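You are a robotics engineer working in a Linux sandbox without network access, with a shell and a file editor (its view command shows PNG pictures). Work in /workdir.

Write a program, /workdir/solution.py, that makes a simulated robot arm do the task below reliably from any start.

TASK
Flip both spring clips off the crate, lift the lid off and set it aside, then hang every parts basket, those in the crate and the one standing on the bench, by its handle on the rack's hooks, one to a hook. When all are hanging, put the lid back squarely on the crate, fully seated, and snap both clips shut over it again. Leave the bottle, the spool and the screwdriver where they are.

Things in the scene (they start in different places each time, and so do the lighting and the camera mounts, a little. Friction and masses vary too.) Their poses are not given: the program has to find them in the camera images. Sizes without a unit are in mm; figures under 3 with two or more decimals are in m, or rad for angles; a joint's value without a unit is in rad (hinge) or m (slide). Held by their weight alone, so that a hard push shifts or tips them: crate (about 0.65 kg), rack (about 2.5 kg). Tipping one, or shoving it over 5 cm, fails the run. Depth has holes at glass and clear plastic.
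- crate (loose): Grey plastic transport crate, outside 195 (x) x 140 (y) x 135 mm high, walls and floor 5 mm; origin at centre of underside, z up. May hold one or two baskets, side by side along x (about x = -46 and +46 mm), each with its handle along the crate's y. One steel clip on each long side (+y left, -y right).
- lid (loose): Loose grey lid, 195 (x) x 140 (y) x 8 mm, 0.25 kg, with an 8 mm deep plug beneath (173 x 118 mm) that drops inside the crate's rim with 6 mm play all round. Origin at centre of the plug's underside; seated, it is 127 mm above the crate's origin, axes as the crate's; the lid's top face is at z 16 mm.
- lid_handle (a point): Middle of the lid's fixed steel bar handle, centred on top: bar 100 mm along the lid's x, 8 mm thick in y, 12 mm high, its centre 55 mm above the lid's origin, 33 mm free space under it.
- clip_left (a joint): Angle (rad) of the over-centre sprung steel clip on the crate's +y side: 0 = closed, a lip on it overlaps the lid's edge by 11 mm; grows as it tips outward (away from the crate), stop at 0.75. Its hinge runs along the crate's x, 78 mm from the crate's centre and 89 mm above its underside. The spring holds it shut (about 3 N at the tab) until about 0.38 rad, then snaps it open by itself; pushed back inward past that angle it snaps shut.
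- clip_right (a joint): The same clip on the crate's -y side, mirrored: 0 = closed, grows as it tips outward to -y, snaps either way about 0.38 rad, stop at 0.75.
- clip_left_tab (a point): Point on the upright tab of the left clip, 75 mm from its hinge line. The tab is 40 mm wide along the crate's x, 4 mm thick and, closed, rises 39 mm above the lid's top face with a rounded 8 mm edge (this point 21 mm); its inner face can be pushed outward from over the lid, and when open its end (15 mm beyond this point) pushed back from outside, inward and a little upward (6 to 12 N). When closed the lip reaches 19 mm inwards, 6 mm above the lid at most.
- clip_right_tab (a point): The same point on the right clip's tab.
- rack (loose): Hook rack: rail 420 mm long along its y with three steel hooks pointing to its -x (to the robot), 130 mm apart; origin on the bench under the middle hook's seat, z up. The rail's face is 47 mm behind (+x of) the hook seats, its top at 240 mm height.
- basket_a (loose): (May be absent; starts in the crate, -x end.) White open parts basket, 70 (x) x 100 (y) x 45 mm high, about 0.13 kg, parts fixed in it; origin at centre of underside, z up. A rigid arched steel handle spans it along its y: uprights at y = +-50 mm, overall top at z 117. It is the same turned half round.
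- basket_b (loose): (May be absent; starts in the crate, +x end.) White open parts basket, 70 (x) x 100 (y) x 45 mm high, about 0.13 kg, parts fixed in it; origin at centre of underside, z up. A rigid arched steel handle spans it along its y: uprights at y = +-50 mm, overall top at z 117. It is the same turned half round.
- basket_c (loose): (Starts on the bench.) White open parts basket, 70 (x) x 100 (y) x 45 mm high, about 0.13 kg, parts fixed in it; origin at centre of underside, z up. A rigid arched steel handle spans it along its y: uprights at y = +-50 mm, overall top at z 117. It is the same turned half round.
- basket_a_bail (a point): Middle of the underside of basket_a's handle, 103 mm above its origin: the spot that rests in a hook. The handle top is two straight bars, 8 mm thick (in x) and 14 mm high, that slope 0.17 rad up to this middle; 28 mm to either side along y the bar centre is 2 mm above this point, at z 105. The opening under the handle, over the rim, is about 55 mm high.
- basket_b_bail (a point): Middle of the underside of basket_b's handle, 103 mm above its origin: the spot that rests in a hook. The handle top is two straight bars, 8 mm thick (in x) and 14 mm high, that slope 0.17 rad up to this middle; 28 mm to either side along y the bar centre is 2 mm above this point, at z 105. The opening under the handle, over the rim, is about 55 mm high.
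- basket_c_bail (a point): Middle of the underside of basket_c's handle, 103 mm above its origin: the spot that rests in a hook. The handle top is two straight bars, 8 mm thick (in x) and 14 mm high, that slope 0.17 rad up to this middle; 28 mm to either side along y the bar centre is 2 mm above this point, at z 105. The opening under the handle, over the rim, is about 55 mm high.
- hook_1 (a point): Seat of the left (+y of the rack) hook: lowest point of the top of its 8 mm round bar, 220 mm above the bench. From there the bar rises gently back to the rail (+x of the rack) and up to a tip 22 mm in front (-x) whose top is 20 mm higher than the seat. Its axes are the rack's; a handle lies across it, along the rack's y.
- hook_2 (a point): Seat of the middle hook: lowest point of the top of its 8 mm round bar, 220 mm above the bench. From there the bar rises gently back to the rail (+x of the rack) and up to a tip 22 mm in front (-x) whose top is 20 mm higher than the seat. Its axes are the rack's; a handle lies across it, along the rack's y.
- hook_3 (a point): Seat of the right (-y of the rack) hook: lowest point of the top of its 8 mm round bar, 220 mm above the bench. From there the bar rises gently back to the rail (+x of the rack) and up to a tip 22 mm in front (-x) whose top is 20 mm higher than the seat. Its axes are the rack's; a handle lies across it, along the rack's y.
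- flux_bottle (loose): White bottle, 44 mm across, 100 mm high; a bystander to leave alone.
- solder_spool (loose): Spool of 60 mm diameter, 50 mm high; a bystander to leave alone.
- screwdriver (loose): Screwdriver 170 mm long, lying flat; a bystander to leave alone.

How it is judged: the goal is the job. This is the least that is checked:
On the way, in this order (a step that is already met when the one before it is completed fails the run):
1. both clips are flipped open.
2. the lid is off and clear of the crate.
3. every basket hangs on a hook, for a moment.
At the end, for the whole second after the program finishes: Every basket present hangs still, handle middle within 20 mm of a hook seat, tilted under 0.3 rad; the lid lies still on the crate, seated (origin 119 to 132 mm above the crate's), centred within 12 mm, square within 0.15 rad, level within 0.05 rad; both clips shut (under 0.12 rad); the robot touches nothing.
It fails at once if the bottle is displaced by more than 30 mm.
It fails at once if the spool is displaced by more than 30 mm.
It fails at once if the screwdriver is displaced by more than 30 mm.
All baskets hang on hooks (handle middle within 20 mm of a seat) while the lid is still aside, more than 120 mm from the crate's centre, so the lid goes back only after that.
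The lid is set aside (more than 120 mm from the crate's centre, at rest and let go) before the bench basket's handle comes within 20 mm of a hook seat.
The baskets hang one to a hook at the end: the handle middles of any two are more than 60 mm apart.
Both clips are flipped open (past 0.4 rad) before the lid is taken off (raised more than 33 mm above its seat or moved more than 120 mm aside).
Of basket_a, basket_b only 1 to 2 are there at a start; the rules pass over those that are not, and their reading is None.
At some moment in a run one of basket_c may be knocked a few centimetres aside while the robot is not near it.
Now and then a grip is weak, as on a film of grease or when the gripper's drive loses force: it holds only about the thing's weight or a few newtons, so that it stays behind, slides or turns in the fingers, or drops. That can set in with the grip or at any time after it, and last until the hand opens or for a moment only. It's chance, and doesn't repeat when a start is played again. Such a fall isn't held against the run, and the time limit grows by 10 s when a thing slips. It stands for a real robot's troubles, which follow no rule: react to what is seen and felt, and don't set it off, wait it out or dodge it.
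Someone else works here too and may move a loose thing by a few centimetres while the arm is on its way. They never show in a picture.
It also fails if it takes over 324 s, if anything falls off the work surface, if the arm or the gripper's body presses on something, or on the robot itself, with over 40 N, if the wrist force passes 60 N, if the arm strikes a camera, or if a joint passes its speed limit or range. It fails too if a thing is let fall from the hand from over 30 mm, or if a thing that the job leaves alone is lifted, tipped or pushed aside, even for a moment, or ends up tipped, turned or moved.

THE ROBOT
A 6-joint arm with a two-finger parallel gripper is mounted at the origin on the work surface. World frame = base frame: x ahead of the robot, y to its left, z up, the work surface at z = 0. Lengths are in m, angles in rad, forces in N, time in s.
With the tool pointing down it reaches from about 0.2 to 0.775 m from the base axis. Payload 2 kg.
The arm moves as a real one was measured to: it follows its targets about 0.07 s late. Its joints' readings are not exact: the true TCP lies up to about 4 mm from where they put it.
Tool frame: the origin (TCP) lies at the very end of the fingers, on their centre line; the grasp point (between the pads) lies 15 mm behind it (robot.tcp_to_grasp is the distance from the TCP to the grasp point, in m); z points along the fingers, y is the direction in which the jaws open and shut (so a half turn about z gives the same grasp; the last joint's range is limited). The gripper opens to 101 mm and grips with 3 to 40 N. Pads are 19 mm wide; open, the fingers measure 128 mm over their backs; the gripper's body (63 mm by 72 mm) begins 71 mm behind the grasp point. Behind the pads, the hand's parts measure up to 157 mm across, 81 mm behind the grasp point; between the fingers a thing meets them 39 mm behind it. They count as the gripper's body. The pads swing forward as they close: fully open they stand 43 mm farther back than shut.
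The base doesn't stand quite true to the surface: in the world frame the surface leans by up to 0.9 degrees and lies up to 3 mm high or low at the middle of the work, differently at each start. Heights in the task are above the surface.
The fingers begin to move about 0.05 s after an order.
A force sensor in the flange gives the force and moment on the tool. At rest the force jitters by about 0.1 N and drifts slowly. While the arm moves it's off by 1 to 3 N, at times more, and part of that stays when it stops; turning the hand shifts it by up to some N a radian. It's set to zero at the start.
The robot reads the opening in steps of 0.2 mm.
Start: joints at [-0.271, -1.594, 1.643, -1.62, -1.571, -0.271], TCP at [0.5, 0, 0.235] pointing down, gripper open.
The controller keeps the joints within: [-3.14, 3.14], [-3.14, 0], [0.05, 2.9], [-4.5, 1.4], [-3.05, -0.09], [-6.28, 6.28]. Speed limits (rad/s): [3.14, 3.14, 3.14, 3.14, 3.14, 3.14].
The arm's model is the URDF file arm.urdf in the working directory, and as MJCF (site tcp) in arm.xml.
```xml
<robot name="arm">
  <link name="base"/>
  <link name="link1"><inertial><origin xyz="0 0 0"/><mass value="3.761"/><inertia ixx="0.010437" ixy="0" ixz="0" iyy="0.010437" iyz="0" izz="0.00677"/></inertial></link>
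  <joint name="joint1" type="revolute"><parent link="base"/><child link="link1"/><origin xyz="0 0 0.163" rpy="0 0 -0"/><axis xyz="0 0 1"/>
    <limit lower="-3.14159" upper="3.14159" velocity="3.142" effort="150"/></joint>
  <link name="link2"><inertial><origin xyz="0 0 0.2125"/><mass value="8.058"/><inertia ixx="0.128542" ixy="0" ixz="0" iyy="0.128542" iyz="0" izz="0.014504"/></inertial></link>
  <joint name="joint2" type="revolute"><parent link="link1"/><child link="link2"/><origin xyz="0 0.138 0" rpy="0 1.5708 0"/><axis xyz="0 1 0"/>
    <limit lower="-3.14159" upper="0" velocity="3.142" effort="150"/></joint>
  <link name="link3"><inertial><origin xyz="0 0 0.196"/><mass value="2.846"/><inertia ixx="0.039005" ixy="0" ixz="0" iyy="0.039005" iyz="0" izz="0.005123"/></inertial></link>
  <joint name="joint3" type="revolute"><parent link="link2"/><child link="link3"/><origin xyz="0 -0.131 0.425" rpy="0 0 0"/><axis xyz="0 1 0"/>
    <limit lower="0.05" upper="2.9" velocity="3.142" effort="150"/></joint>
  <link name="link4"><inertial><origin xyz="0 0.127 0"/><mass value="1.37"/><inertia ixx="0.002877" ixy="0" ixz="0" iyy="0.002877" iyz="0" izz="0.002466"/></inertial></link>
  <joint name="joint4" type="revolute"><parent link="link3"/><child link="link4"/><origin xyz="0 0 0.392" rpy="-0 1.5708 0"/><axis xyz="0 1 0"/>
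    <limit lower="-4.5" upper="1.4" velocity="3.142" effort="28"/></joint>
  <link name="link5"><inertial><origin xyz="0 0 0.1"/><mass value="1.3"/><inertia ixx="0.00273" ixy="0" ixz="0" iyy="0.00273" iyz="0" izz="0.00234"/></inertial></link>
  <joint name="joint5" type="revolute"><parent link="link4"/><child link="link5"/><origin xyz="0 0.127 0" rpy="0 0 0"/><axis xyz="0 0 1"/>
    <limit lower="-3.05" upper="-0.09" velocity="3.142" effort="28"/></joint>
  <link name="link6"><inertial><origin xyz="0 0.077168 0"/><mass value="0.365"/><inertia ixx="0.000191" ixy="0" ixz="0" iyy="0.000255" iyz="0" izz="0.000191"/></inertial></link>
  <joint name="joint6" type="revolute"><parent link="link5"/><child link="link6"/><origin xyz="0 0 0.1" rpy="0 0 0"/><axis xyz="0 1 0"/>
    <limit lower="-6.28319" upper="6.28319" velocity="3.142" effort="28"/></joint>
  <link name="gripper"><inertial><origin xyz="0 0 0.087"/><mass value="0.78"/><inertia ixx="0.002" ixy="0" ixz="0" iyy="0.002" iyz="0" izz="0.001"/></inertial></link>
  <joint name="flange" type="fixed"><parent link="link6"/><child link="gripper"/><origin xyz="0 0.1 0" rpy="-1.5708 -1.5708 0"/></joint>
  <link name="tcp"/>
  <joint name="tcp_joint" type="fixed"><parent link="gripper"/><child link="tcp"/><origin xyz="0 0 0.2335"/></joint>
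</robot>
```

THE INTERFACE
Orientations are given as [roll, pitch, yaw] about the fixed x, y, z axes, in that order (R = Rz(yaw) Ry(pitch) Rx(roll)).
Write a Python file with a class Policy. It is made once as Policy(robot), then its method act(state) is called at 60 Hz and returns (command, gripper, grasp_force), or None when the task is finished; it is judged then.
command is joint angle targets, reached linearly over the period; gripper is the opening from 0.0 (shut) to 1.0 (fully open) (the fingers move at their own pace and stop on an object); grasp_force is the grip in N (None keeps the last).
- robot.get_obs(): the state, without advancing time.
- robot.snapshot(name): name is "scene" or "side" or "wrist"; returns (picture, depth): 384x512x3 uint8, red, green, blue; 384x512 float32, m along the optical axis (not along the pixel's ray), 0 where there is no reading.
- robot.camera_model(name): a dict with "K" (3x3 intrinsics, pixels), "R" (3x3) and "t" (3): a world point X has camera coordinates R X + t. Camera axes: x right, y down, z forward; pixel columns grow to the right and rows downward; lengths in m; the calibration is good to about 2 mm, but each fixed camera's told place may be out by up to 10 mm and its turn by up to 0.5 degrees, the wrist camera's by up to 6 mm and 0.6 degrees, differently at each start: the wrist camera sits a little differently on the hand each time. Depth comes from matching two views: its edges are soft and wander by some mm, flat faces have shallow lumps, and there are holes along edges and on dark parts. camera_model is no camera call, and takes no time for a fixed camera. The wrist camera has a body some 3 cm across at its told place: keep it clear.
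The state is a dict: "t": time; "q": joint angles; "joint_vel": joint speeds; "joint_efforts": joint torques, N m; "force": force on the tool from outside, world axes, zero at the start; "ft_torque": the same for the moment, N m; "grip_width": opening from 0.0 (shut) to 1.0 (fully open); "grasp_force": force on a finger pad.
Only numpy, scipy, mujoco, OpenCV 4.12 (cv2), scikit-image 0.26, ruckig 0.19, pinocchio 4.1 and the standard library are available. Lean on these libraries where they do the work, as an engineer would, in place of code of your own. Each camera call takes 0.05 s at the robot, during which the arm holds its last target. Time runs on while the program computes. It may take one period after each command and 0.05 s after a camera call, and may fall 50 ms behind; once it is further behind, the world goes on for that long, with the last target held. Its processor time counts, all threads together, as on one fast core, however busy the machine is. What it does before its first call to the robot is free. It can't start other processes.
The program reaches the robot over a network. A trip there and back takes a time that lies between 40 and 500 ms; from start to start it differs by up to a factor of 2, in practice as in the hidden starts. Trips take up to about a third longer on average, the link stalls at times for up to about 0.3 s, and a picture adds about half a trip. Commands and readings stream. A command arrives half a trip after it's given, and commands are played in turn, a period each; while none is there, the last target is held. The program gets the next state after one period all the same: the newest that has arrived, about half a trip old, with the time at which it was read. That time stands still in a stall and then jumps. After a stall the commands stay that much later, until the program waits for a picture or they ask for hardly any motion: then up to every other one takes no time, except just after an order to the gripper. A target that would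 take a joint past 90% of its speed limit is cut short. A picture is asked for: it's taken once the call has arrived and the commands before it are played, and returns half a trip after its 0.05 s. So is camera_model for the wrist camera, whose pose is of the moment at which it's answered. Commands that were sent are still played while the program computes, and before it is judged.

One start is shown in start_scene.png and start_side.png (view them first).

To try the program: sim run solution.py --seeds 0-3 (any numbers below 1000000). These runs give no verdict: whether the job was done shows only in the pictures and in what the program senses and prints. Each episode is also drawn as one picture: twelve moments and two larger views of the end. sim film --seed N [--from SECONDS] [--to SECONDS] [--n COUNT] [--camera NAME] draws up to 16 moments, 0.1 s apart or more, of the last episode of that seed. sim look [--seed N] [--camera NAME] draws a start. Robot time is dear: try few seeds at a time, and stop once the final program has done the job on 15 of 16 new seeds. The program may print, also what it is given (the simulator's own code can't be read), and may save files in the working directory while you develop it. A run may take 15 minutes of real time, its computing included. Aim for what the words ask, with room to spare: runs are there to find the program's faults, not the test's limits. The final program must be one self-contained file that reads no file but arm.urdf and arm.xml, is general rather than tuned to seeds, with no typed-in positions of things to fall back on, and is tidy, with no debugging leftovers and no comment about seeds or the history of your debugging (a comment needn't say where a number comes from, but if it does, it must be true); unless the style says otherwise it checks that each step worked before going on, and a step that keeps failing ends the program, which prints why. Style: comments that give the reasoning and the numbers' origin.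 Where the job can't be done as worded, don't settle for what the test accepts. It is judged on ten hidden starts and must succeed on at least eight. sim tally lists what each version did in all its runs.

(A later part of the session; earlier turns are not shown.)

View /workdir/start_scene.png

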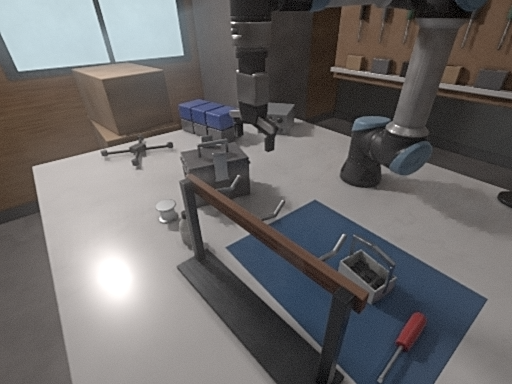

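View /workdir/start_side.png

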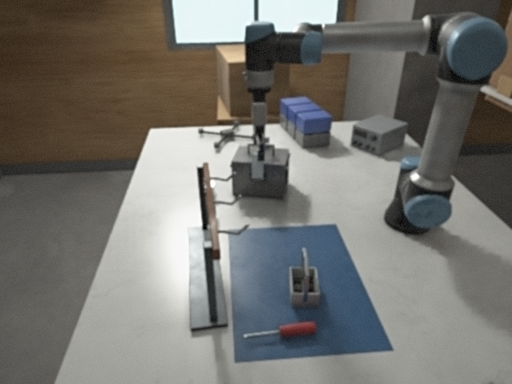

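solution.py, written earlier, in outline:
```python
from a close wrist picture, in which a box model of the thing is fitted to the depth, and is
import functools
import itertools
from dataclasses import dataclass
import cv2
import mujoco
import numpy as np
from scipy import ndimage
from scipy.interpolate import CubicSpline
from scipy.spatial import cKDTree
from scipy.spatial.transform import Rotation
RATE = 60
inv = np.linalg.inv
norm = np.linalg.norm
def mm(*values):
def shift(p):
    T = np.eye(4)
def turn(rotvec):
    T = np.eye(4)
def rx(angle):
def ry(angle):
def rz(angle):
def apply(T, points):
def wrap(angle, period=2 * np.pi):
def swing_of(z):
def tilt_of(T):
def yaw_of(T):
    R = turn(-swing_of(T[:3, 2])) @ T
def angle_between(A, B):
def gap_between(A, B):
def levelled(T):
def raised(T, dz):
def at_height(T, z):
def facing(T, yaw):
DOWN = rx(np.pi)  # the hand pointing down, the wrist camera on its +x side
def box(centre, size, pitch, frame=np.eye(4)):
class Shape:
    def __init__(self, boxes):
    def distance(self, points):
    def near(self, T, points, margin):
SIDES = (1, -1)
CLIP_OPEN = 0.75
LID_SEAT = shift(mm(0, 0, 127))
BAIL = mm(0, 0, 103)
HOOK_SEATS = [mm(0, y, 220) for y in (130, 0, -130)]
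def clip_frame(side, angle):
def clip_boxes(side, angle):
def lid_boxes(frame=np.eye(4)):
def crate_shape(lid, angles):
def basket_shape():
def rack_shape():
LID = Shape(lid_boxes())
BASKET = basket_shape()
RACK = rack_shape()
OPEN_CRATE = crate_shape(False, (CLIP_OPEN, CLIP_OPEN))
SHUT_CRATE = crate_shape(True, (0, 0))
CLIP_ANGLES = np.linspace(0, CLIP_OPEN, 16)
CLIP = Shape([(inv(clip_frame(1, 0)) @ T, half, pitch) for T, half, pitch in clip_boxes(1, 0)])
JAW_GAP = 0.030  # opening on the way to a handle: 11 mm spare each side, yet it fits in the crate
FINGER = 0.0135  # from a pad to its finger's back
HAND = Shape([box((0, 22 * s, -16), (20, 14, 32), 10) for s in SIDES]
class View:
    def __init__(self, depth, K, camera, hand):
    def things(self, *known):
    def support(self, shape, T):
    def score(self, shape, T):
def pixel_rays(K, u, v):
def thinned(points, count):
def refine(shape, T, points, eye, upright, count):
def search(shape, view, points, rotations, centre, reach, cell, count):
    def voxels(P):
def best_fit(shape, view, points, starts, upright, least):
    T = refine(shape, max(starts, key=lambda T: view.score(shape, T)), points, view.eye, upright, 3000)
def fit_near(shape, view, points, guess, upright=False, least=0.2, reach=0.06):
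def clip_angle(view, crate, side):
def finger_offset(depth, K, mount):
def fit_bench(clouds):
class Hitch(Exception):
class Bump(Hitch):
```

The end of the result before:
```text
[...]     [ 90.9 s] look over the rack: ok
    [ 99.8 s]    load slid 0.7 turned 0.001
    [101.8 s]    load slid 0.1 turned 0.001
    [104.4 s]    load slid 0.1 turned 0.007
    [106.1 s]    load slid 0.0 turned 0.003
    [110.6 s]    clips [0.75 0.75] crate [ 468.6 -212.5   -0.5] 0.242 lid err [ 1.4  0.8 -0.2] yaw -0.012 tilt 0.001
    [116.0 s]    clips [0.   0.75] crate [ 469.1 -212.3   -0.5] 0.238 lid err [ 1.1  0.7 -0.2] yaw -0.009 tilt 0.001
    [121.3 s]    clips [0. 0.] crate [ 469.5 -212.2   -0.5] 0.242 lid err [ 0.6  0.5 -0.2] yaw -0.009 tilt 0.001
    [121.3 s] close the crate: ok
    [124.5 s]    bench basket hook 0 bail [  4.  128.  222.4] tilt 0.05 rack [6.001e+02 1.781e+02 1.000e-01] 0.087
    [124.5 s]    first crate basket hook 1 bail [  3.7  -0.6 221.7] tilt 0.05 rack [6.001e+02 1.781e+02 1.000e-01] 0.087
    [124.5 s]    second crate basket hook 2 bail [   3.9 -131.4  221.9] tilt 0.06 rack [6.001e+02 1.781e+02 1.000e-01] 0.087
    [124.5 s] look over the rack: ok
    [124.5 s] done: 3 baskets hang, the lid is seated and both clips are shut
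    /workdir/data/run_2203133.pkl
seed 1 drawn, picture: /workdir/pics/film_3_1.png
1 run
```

View /workdir/pics/film_3_1.png

```bash
cd /workdir; cat > dev/plot.py <<'E'
import sys,pickle,numpy as np,cv2
sys.path.insert(0,'.');from solution import Arm
D=pickle.load(open(sys.argv[1],'rb'));L=D['log'];A=Arm();A.bench=D['shots'][-1]['bench']
t=np.array([l[0] for l in L]);F=np.array([l[3] for l in L]);w=np.array([l[4]*101 for l in L]);g=np.array([l[5] for l in L]);P=np.array([A.tcp(l[1])[:3,3] for l in L])
t0,t1=(float(sys.argv[2]),float(sys.argv[3])) if len(sys.argv)>2 else (0,t[-1])
W=1800;rows=[]
for Y,lo,hi,st in ((F,-20,20,5),(np.c_[w,g],0,45,5),(P,-.4,.7,.1)):
    im=np.full((300,W,3),255,np.uint8)
    for v in np.arange(lo,hi,st): y=int((hi-v)/(hi-lo)*300);cv2.line(im,(0,y),(W,y),(220,)*3);cv2.putText(im,'%.1f'%v,(0,y),0,.4,(0,0,0))
    for v in np.arange(np.ceil(t0),t1,5 if t1-t0>40 else 1): x=int((v-t0)/(t1-t0)*W);cv2.line(im,(x,0),(x,300),(220,)*3);cv2.putText(im,'%d'%v,(x,10),0,.4,(0,0,0))
    for k in range(Y.shape[1]): cv2.polylines(im,[np.c_[(t-t0)/(t1-t0)*W,(hi-Y[:,k])/(hi-lo)*300].astype(np.int32)],False,[(0,0,255),(0,150,0),(255,0,0)][k])
    rows.append(im)
cv2.imwrite('pics/m.png',np.vstack(rows))
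E
cat > dev/shots.py <<'E'
import sys,pickle,numpy as np,cv2
D=pickle.load(open(sys.argv[1],'rb'));S=[s for s in D['shots'] if float(sys.argv[2])<=s['t']<=float(sys.argv[3])][:12]
ims=[cv2.putText(s['rgb'][...,::-1].copy(),'%.1f %s'%(s['t'],s['where'][2]),(5,20),0,.6,(0,255,255),2) for s in S]
while len(ims)%3: ims.append(ims[0]*0)
cv2.imwrite('pics/m2.png',np.vstack([np.hstack(ims[i:i+3]) for i in range(0,len(ims),3)]))
E
python dev/plot.py data/run_2203133.pkl; python dev/shots.py data/run_2203133.pkl 68 105
```

View /workdir/pics/m.png

View /workdir/pics/m2.png

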